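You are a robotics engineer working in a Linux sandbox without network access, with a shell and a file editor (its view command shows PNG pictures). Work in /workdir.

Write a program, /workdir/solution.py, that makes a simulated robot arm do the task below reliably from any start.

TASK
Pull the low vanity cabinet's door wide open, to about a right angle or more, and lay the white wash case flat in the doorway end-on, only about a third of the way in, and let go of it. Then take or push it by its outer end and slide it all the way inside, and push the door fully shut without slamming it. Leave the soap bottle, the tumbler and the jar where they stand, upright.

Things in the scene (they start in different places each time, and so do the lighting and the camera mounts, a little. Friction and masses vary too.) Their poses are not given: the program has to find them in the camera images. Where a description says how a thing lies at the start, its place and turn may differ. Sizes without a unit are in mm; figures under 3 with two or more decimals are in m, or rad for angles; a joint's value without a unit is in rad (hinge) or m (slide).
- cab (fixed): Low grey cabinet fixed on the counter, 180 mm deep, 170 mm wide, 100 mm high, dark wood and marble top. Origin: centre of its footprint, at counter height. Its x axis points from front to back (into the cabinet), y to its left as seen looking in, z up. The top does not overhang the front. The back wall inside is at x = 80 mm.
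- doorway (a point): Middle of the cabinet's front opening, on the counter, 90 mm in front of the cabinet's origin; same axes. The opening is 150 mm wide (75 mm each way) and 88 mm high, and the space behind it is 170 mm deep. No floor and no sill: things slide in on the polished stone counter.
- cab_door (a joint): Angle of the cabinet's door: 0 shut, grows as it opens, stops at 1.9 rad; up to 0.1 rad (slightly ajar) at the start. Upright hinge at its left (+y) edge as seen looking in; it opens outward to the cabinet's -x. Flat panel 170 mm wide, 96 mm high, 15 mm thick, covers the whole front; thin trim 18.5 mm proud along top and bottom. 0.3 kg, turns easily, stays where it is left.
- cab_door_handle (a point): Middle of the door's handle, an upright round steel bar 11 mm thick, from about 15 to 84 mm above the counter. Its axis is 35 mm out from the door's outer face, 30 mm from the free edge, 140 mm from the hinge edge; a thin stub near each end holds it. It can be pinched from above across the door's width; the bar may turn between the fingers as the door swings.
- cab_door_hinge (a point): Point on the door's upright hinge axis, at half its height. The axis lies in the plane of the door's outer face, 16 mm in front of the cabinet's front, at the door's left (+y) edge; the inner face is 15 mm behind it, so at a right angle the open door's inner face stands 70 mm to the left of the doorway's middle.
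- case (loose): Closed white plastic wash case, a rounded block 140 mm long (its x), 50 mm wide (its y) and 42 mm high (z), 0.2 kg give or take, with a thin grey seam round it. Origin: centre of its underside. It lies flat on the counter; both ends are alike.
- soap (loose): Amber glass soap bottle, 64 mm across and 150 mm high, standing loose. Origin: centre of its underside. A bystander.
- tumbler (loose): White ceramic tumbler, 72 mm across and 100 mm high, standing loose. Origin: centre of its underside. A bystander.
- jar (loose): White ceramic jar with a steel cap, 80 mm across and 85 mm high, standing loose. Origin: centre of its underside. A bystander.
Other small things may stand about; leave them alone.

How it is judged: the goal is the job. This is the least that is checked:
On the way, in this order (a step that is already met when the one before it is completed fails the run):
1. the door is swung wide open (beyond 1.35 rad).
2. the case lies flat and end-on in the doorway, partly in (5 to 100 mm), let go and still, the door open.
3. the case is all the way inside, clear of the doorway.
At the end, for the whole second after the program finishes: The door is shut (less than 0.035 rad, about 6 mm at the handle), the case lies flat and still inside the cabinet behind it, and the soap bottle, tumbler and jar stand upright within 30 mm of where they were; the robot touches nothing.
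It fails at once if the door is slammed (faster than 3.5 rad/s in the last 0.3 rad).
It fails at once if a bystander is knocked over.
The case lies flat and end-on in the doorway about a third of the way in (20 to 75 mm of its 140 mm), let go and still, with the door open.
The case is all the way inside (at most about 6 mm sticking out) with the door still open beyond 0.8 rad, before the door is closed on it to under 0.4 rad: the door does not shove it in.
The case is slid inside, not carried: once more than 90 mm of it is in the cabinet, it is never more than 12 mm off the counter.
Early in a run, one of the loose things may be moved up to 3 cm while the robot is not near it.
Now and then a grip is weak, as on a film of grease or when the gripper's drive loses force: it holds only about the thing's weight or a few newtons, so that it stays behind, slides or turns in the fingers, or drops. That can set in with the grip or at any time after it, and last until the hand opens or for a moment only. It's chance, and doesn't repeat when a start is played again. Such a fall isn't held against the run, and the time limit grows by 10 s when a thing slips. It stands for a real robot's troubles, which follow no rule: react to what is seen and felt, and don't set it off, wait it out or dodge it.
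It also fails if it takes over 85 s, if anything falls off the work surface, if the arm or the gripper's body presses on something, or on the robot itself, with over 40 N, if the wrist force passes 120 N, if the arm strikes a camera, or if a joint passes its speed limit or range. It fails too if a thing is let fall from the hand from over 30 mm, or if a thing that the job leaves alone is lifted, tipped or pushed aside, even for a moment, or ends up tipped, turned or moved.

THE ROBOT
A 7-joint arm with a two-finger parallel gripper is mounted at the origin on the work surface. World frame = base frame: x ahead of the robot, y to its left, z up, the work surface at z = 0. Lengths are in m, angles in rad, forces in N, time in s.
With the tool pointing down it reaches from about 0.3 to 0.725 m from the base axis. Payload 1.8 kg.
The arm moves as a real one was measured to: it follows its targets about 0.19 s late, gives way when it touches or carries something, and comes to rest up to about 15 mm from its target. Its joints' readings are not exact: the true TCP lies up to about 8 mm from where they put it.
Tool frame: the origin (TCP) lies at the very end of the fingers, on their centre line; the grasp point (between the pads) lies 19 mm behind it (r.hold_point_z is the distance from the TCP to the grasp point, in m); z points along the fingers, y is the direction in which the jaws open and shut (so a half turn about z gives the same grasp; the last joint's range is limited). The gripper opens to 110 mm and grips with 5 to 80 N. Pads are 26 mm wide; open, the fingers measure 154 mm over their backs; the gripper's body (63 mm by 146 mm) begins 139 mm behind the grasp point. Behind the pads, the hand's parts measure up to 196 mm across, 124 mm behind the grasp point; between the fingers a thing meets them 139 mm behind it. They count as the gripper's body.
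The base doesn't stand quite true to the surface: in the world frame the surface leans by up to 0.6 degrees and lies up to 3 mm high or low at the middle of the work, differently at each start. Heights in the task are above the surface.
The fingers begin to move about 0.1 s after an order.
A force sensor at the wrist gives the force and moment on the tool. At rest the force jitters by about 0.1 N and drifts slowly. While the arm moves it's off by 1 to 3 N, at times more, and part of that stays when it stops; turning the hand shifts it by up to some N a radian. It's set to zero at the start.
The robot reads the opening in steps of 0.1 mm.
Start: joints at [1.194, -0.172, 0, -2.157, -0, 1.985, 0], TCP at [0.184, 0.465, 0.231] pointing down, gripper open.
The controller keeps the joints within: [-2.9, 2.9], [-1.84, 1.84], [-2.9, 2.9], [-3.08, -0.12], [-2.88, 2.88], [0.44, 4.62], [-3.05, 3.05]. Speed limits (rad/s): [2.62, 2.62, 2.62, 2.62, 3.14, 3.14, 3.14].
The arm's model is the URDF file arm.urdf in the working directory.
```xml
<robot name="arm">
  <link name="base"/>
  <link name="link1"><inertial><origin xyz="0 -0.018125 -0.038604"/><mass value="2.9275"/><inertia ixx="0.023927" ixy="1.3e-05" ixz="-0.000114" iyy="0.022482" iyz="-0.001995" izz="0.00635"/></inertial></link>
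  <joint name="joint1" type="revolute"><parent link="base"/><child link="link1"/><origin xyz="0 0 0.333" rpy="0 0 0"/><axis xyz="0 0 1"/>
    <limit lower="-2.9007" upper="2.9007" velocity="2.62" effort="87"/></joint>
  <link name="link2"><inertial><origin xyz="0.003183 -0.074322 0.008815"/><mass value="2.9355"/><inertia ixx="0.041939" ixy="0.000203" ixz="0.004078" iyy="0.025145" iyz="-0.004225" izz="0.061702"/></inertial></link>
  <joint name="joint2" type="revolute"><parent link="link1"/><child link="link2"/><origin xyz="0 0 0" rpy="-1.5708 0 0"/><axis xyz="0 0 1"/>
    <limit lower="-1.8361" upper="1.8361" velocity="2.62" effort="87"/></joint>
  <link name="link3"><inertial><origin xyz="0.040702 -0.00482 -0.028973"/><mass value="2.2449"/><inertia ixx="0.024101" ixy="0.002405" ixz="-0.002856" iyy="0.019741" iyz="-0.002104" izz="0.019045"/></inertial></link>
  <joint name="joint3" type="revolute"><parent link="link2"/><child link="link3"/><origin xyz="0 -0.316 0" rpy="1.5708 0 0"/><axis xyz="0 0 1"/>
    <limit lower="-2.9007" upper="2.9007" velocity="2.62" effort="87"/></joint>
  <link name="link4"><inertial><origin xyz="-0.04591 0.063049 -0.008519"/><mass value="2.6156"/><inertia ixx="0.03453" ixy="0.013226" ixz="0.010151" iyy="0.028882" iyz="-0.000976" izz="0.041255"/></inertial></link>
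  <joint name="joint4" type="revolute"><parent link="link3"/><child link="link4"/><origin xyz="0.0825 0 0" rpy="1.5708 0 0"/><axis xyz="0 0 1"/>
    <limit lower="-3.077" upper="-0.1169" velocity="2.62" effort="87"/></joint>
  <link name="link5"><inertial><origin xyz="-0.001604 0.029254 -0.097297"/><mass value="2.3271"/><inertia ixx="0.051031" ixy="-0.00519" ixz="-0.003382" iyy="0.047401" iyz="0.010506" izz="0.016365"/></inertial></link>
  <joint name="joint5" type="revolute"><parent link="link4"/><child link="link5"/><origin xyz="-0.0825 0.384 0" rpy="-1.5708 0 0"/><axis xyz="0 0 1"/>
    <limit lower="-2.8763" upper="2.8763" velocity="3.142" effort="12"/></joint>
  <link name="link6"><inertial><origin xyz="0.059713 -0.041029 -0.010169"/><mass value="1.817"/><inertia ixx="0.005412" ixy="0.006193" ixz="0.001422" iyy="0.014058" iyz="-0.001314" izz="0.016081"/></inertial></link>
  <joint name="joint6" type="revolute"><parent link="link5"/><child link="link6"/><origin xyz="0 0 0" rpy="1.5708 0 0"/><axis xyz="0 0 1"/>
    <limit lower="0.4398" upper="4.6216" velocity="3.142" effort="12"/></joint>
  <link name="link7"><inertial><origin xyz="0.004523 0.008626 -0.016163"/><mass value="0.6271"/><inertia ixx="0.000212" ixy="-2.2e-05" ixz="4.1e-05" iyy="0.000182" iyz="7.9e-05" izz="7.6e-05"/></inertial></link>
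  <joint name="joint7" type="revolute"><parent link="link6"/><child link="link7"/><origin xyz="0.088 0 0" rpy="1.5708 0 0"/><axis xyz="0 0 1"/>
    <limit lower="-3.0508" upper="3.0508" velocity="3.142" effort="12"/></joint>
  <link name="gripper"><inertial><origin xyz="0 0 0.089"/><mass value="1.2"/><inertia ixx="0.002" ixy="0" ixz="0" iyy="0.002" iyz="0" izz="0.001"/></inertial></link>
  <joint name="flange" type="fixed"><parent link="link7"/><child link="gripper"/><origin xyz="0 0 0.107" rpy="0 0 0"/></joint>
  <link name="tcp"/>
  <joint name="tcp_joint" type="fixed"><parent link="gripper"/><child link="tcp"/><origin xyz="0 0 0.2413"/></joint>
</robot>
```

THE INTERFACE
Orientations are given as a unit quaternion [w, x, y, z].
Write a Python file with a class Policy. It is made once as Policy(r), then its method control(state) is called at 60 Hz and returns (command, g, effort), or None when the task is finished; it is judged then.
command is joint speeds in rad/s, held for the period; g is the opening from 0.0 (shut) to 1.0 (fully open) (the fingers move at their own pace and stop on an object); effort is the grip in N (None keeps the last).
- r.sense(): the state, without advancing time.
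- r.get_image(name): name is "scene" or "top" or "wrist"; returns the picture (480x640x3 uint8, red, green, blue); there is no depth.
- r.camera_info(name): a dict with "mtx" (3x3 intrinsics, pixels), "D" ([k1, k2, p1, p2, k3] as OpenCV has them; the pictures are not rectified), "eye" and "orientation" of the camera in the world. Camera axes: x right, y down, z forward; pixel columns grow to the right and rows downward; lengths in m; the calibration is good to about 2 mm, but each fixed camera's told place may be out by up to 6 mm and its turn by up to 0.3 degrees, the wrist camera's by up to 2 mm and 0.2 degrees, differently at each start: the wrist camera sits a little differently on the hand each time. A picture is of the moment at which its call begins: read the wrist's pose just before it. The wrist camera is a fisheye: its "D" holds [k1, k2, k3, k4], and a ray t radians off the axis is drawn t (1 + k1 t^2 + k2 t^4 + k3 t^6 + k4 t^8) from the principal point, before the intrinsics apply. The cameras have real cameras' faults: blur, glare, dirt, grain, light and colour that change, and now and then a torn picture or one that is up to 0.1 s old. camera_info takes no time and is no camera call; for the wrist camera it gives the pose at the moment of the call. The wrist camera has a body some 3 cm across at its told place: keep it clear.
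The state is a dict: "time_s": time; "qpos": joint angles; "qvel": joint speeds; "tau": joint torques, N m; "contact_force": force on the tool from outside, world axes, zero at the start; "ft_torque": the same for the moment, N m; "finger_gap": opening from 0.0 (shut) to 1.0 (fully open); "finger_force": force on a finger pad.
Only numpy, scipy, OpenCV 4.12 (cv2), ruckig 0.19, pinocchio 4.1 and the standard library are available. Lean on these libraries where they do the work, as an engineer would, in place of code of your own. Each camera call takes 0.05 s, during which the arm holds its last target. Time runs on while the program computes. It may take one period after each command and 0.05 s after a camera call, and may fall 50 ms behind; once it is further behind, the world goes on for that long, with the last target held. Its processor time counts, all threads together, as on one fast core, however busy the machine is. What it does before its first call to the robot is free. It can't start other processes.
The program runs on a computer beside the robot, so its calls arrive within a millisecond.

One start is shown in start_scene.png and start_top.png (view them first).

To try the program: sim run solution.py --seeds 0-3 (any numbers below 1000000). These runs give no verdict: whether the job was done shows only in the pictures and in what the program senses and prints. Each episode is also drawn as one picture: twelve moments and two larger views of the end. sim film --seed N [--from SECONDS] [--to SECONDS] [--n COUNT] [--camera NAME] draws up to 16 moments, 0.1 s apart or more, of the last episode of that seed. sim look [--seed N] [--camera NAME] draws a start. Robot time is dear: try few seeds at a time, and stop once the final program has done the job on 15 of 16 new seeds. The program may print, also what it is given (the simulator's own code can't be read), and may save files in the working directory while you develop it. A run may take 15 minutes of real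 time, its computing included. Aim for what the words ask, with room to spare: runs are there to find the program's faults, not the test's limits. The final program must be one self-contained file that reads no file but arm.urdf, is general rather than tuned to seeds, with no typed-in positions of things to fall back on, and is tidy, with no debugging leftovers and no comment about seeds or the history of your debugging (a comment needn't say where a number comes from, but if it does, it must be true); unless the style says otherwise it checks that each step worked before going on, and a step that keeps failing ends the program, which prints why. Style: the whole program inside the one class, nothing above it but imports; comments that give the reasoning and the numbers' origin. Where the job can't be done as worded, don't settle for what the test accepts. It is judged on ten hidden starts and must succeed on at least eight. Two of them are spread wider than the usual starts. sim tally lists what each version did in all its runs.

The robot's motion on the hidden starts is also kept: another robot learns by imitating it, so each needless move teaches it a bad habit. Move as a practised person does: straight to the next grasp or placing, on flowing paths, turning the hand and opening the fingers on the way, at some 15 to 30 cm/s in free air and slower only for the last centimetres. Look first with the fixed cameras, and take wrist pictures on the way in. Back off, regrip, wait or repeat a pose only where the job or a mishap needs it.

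View /workdir/start_scene.png

View /workdir/start_top.png

```bash
cd /workdir; ls -la; sim --help; sim run --help; sim look --help; sim film --help; nproc; python3 -c "import matplotlib"
```

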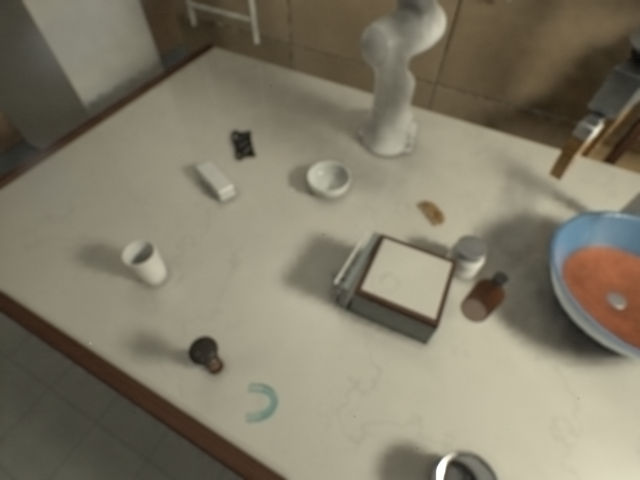

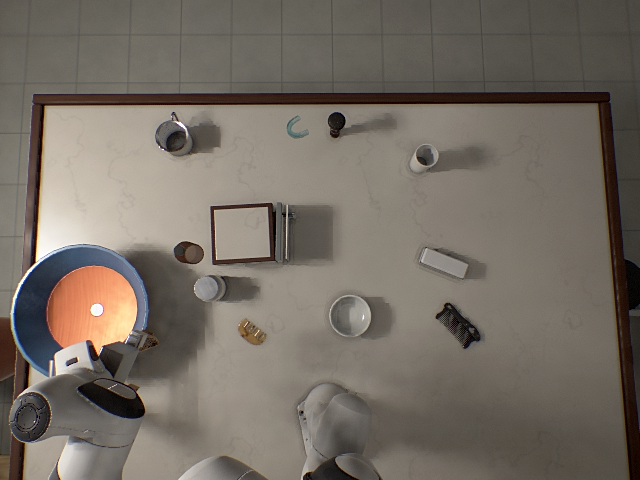

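```text
total 664
drwxr-xr-x  3 agent agent   4096 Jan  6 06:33 .
drwxr-xr-x 23 root  root    4096 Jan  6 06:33 ..
-rw-r--r--  1 agent agent   3548 Jan  1  1970 arm.urdf
drwxr-xr-x  2 agent agent   4096 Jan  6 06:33 pics
-rw-r--r--  1 agent agent 279035 Jan  1  1970 start_scene.png
-rw-r--r--  1 agent agent 380091 Jan  1  1970 start_top.png
usage: sim [-h] {run,look,film,tally} ...

positional arguments:
  {run,look,film,tally}

options:
  -h, --help            show this help message and exit
usage: sim run [-h] [--seeds SEEDS] [--film] program

positional arguments:
  program

options:
  -h, --help     show this help message and exit
  --seeds SEEDS
  --film
usage: sim look [-h] [--seed SEED] [--camera CAMERA]

options:
  -h, --help       show this help message and exit
  --seed SEED
  --camera CAMERA
usage: sim film [-h] [--seed SEED] [--from START] [--to STOP] [--n N]
                [--camera CAMERA]

options:
  -h, --help       show this help message and exit
  --seed SEED
  --from START
  --to STOP
  --n N
  --camera CAMERA
4
Traceback (most recent call last):
  File "<string>", line 1, in <module>
    import matplotlib
ModuleNotFoundError: No module named 'matplotlib'
```

```bash
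cd /workdir; for s in 0 1 2; do for c in top scene wrist; do sim look --seed $s --camera $c; done; done; ls pics; cat arm.urdf | head -5; python3 --version; sim tally
```

```text
picture: /workdir/pics/look_1.png
picture: /workdir/pics/look_2.png
picture: /workdir/pics/look_3.png
picture: /workdir/pics/look_4.png
picture: /workdir/pics/look_5.png
picture: /workdir/pics/look_6.png
picture: /workdir/pics/look_7.png
picture: /workdir/pics/look_8.png
picture: /workdir/pics/look_9.png
look_1.png
look_2.png
look_3.png
look_4.png
look_5.png
look_6.png
look_7.png
look_8.png
look_9.png
<robot name="arm">
  <link name="base"/>
  <link name="link1"><inertial><origin xyz="0 -0.018125 -0.038604"/><mass value="2.9275"/><inertia ixx="0.023927" ixy="1.3e-05" ixz="-0.000114" iyy="0.022482" iyz="-0.001995" izz="0.00635"/></inertial></link>
  <joint name="joint1" type="revolute"><parent link="base"/><child link="link1"/><origin xyz="0 0 0.333" rpy="0 0 0"/><axis xyz="0 0 1"/>
    <limit lower="-2.9007" upper="2.9007" velocity="2.62" effort="87"/></joint>
Python 3.13.15
no runs yet
```

```bash
cd /workdir; mkdir -p data; cat > grab.py <<'E'
import numpy as np, cv2, pickle, time, os
class Policy:
    def __init__(s, r):
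        s.r=r
    def control(s, st):
        r=s.r; d={'state':st}
        for n in ('top','scene','wrist'):
            d[n+'_info']=r.camera_info(n)
            d[n]=[r.get_image(n) for _ in range(3)]
        k=len(os.listdir('data'))
        fn='data/g_%d_%d.pkl'%(time.time()*1000,os.getpid())
        pickle.dump(d,open(fn,'wb')); print(fn)
        print(st, r.hold_point_z, [a for a in dir(r) if a[0]!='_'])
        for n in ('top','scene','wrist'): print(n,d[n+'_info'])
        return None
E
time sim run grab.py --seeds 0-0; ls data pics
```

```bash
cd /workdir; python3 -c "
import cv2,numpy as np
im=[cv2.imread(f'pics/look_{i}.png') for i in range(1,10)]
print(im[0].shape)
cv2.imwrite('m.png',np.vstack([np.hstack(im[i*3:i*3+3]) for i in range(3)]))"
```

View /workdir/m.png

```text
seed 0: ran (1.75 s)
  peaks (forces smoothed over 0.04 s; joint_speed as a share of its limit): {'wrist_N': 0.04, 'joint_speed': 0.0}
  printed:
    data/g_1799217229293_1410.pkl
    {'time_s': 0.0, 'qpos': array([ 1.19395012e+00, -1.72359934e-01, -1.44773367e-04, -2.15575911e+00,
           -1.84325982e-07,  1.98534953e+00,  7.08916817e-06]), 'qvel': array([-6.96765984e-04, -4.35142669e-04, -6.38977445e-04, -5.69097766e-05,
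            3.77065275e-04,  1.09603694e-03, -5.22215705e-05]), 'tau': array([ -0.09097821, -26.86473159,  -0.19753112,  24.87073176,
             0.73057827,   2.5580197 ,   0.02899268]), 'contact_force': array([0., 0., 0.]), 'ft_torque': array([-0.00238163, -0.00154053, -0.00358236]), 'finger_force': 0.0, 'finger_gap': 0.9995294117647059} 0.0189 ['PlanningError', 'camera_info', 'get_image', 'hold_point_z', 'sense']
    top {'mtx': array([[414.60666667,   0.        , 319.5       ],
           [  0.        , 414.60666667, 239.5       ],
           [  0.        ,   0.        ,   1.        ]]), 'D': array([-0.,  0.,  0.,  0.,  0.]), 'eye': array([0.38435664, 0.01753568, 1.2954945 ]), 'orientation': array([ 0.03510168, -0.70362987,  0.70894706, -0.03266404])}
    scene {'mtx': array([[349.69333333,   0.        , 320.84666667],
           [  0.        , 349.48      , 244.40666667],
           [  0.        ,   0.        ,   1.        ]]), 'D': array([0., 0., 0., 0., 0.]), 'eye': array([0.92430241, 0.24737953, 0.75693108]), 'orientation': array([-0.16070889,  0.4980442 ,  0.81448997, -0.25046101])}
    wrist {'mtx': array([[423.4       ,   0.        , 319.5       ],
           [  0.        , 424.46666667, 239.5       ],
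           [  0.        ,   0.        ,   1.        ]]), 'D': array([ 0.36997,  1.08953, -2.08584,  0.91086]), 'eye': array([0.22566118, 0.51904359, 0.45371656]), 'orientation': array([ 0.09775969,  0.97735325, -0.18678417, -0.01831217])}
1 run
data:
g_1799217229293_1410.pkl

pics:
look_1.png
look_2.png
look_3.png
look_4.png
look_5.png
look_6.png
look_7.png
look_8.png
look_9.png

real	0m3.946s
user	0m0.026s
sys	0m0.004s
```

```text
(480, 640, 3)
```

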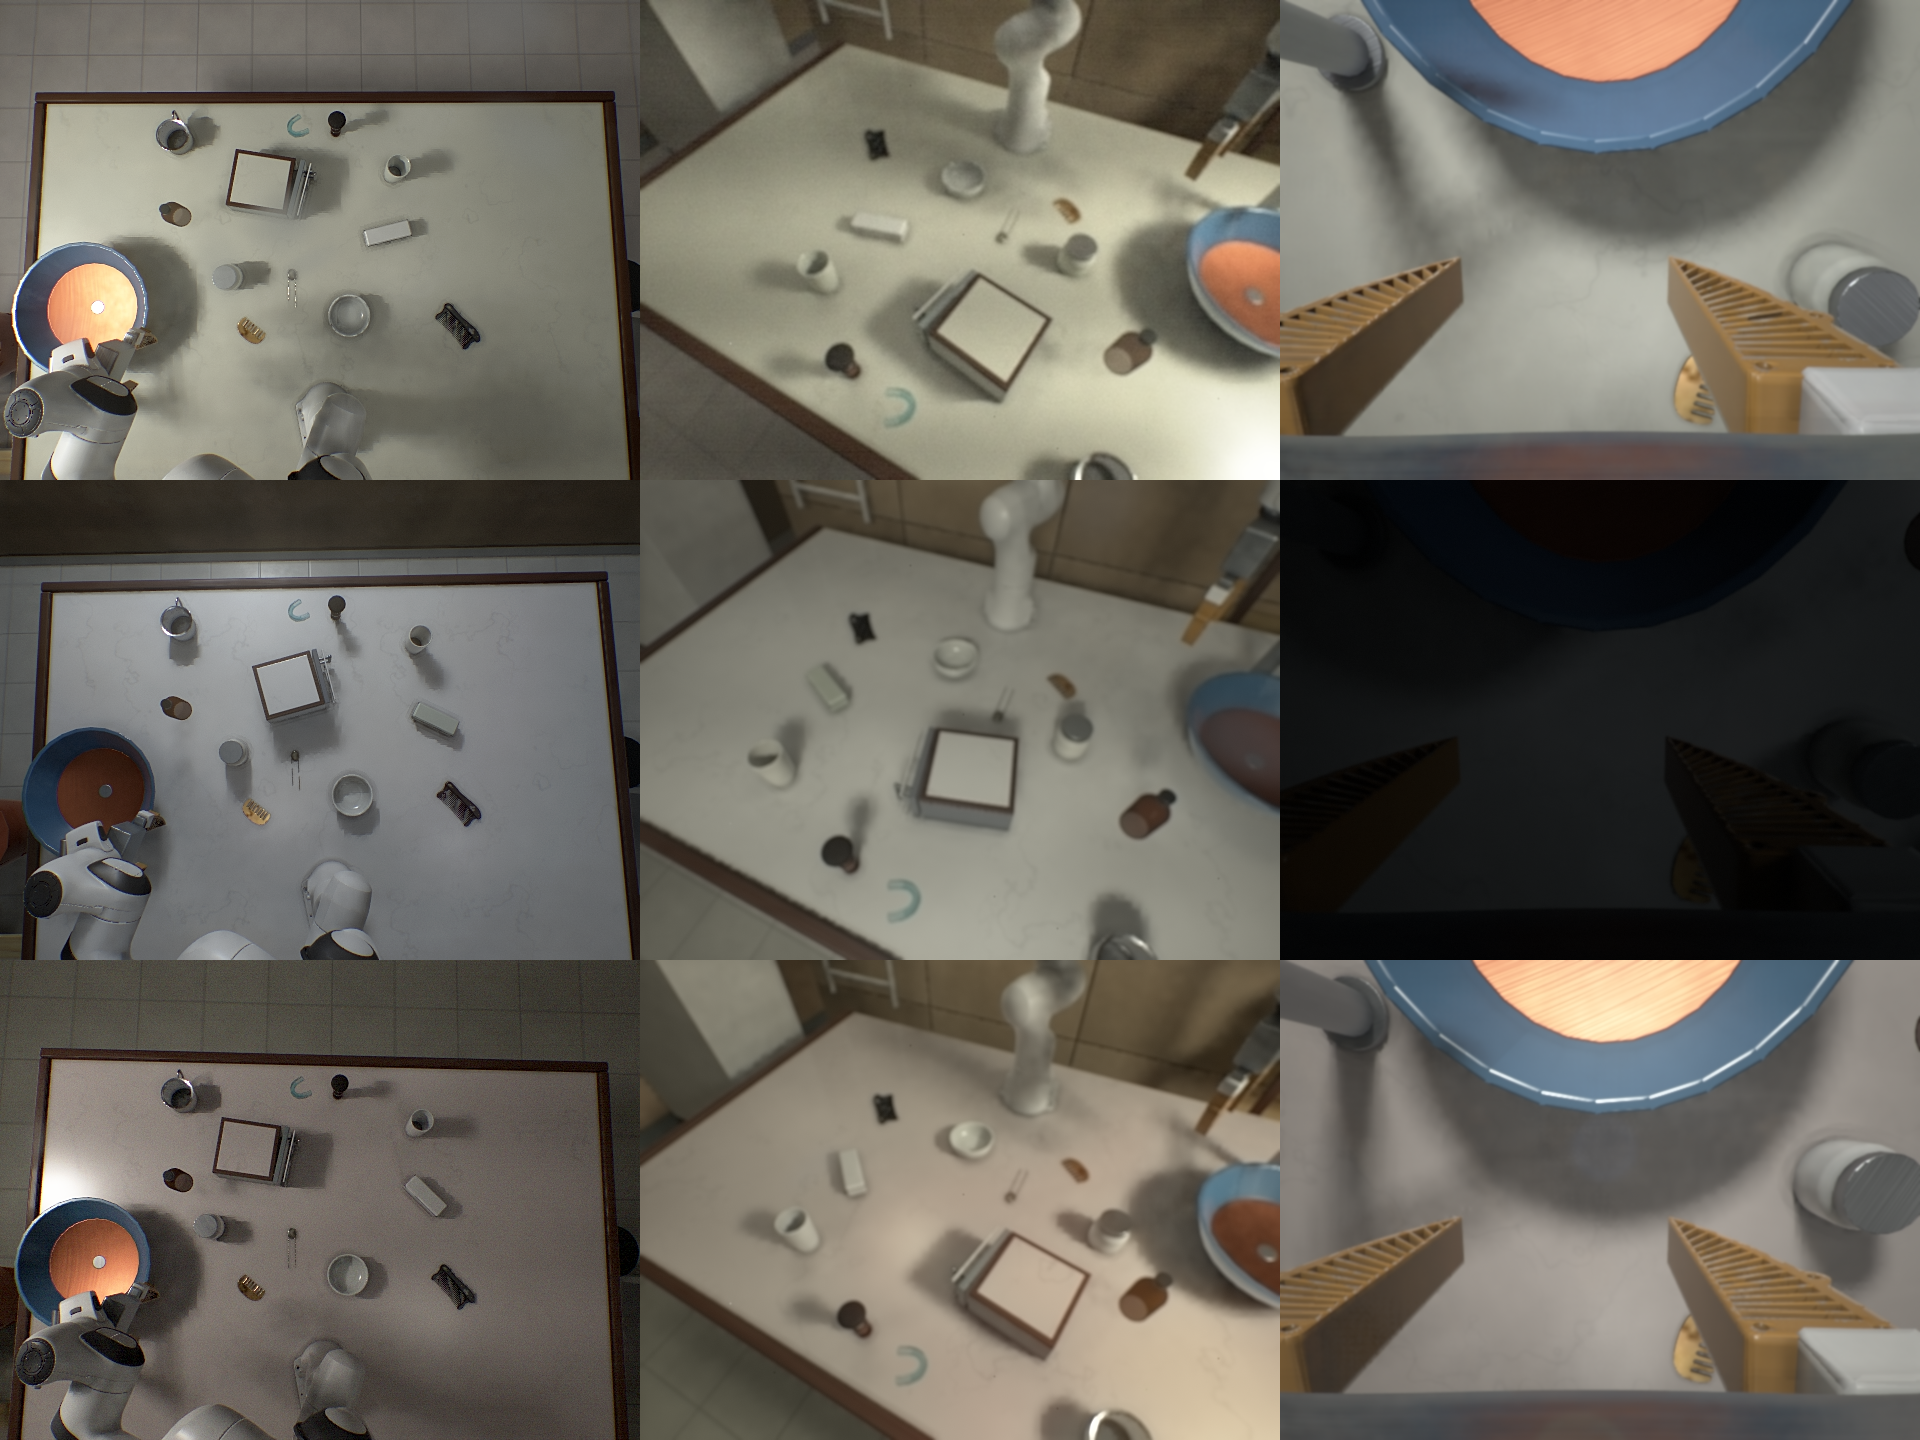

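```bash
cd /workdir; sed -i "/print(st/d;/print(n,/d;s/range(3)/range(2)/" grab.py; sim run grab.py --seeds 1-23 > grab.log; python3 - <<'E'
import re,os,glob
t=open('grab.log').read()
os.rename('data/g_1799217229293_1410.pkl','data/s0.pkl')
for s,f in re.findall(r'seed (\d+):.*?(data/g_\S+)',t,re.S): os.rename(f,f'data/s{s}.pkl')
import pickle,cv2,numpy as np
D=[pickle.load(open(f'data/s{i}.pkl','rb')) for i in range(24)]
im=[d['top'][0][70:380,100:560,::-1] for d in D]
cv2.imwrite('m.png',np.vstack([np.hstack(im[i*4:i*4+4]) for i in range(6)]))
E
```

View /workdir/m.png

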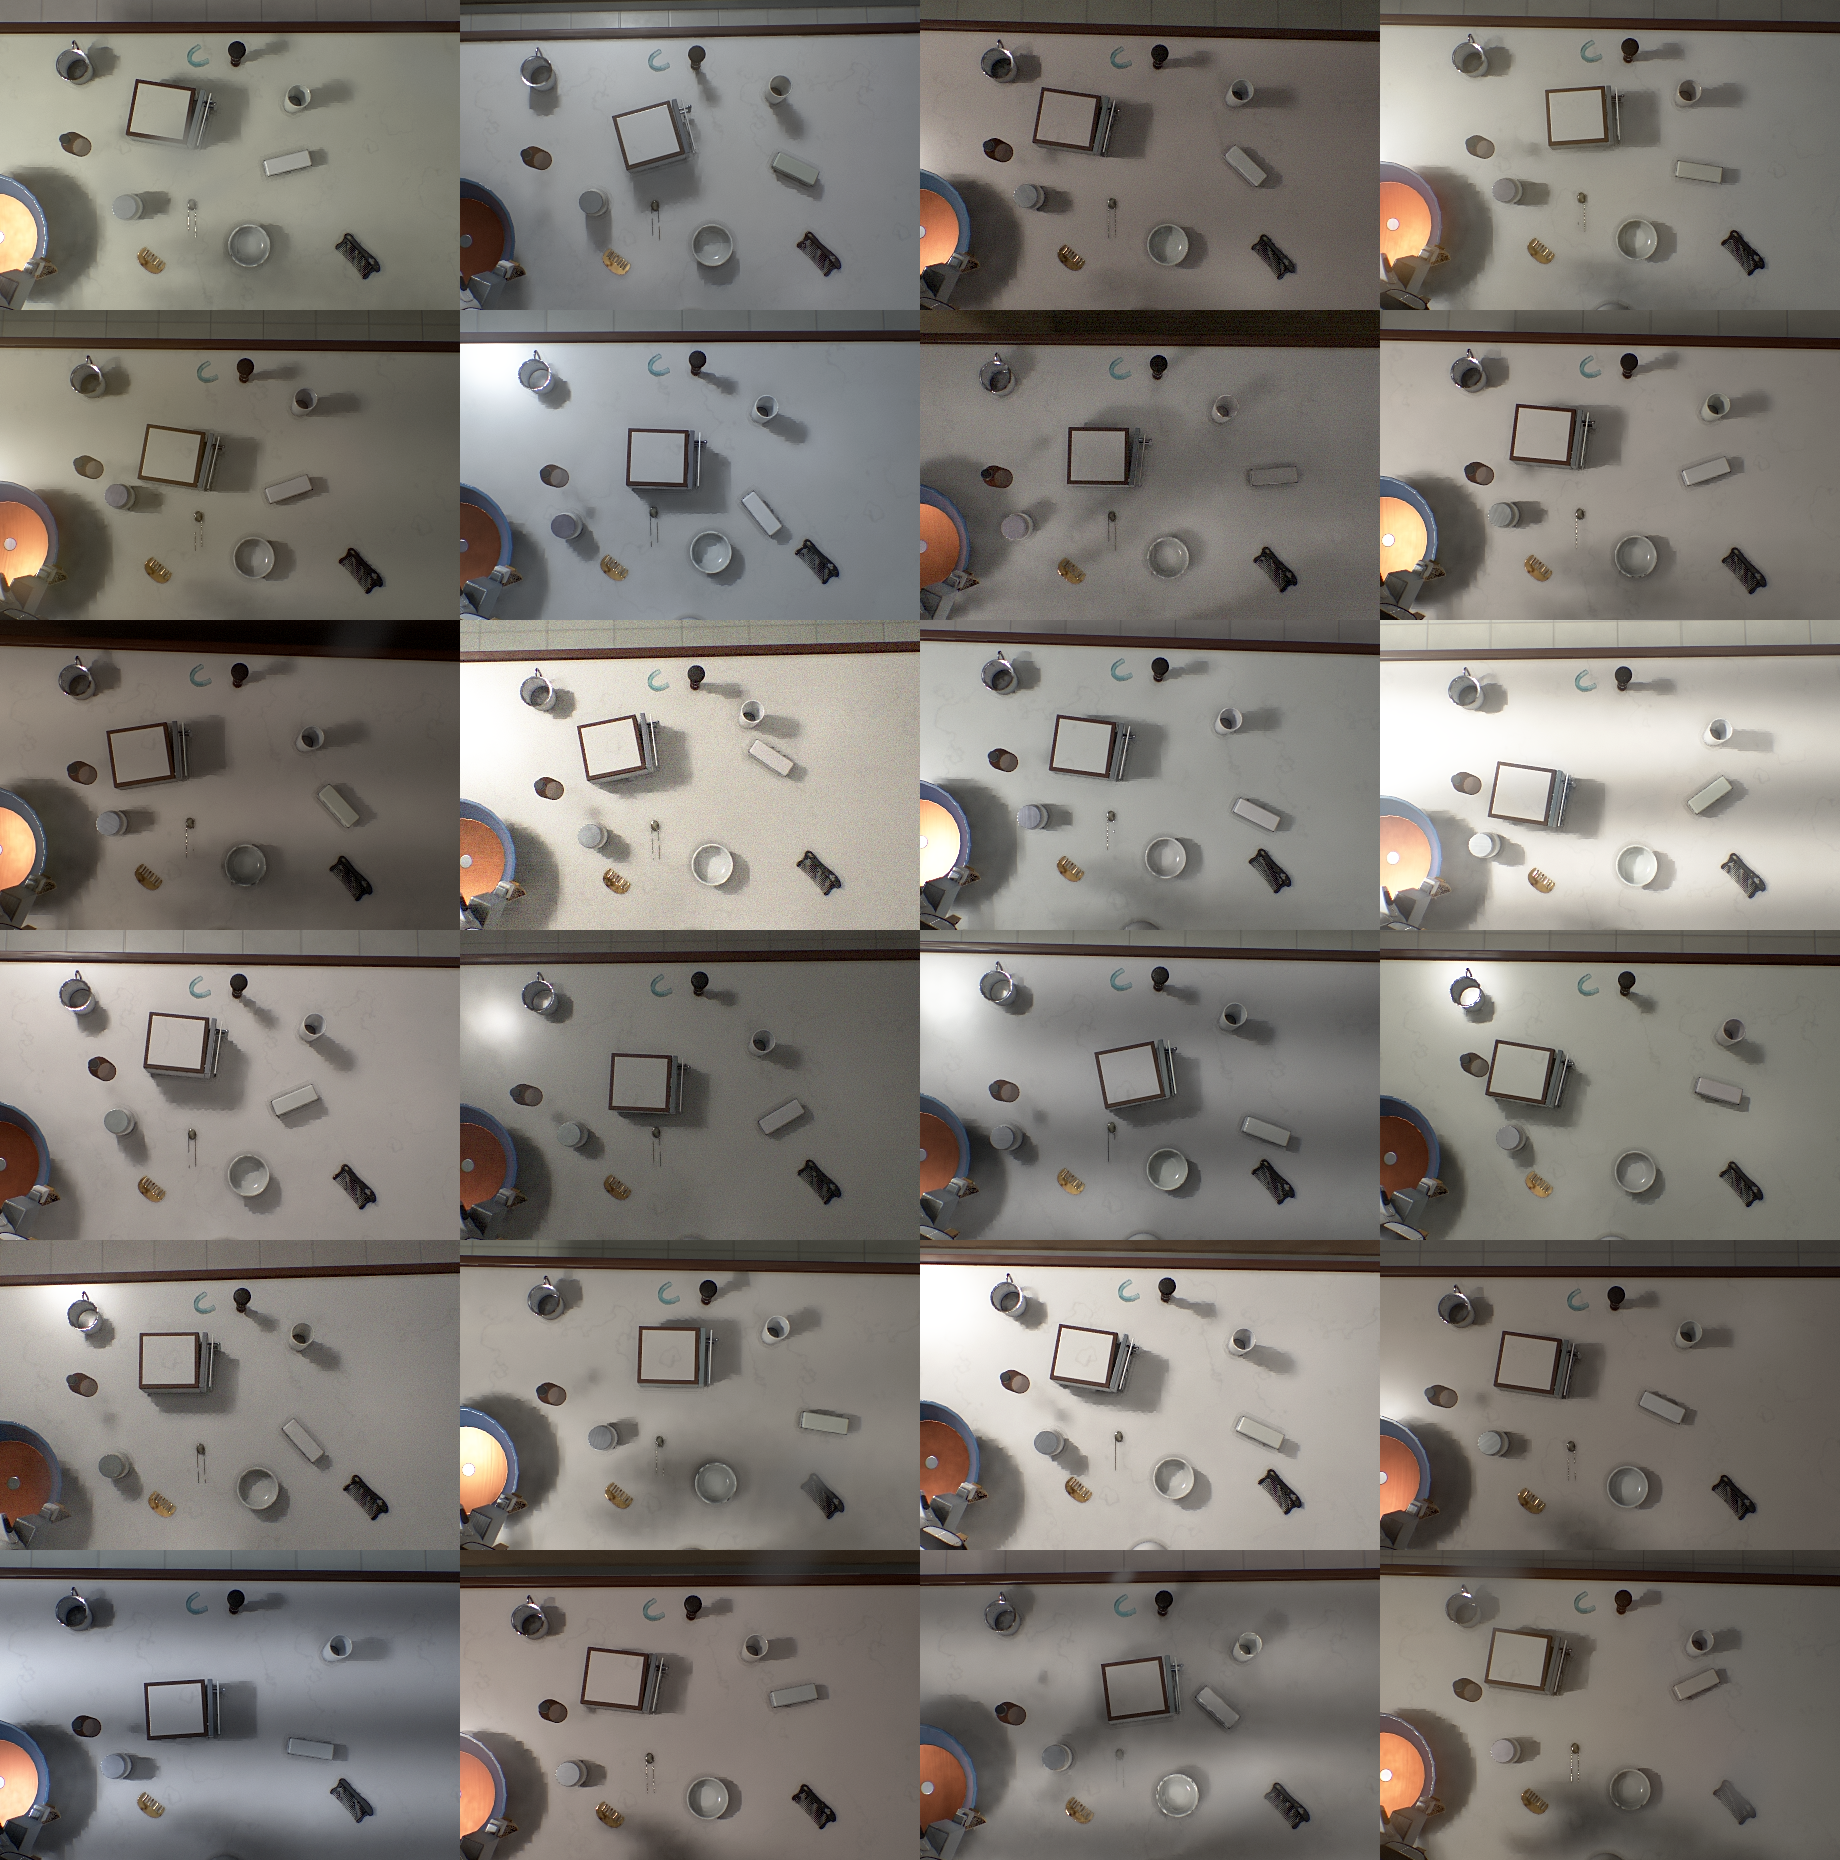

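```bash
cd /workdir; cat > util.py <<'E'
import pickle,cv2,numpy as np
from scipy.spatial.transform import Rotation as Rot
def load(i): return pickle.load(open(f'data/s{i}.pkl','rb'))
def proj(info,P,fish=False):
    R=Rot.from_quat(info['orientation'],scalar_first=True).as_matrix()
    c=(np.asarray(P)-info['eye'])@R
    K=info['mtx']
    if fish:
        r=np.hypot(c[...,0],c[...,1])+1e-12; t=np.arctan2(r,c[...,2]); k=info['D']
        s=t*(1+k[0]*t**2+k[1]*t**4+k[2]*t**6+k[3]*t**8)/r
    else: s=1/c[...,2]
    return np.stack([K[0,0]*c[...,0]*s+K[0,2],K[1,1]*c[...,1]*s+K[1,2]],-1)
def rect(img,info,z,x0,x1,y0,y1,res=.001,fish=False):
    X,Y=np.meshgrid(np.arange(x1,x0,-res),np.arange(y1,y0,-res),indexing='ij')
    uv=proj(info,np.stack([X,Y,X*0+z],-1),fish).astype('f4')
    return cv2.remap(img,uv[...,0],uv[...,1],cv2.INTER_CUBIC)
E
python3 - <<'E'
from util import *
o=[]
for i in (22,0,6):
    d=load(i)
    o.append(np.hstack([rect(d[n][0],d[n+'_info'],z,.3,.9,-.5,.4) for n,z in(('top',.042),('scene',.042))]))
cv2.imwrite('m.png',np.vstack(o)[...,::-1])
E
```

View /workdir/m.png

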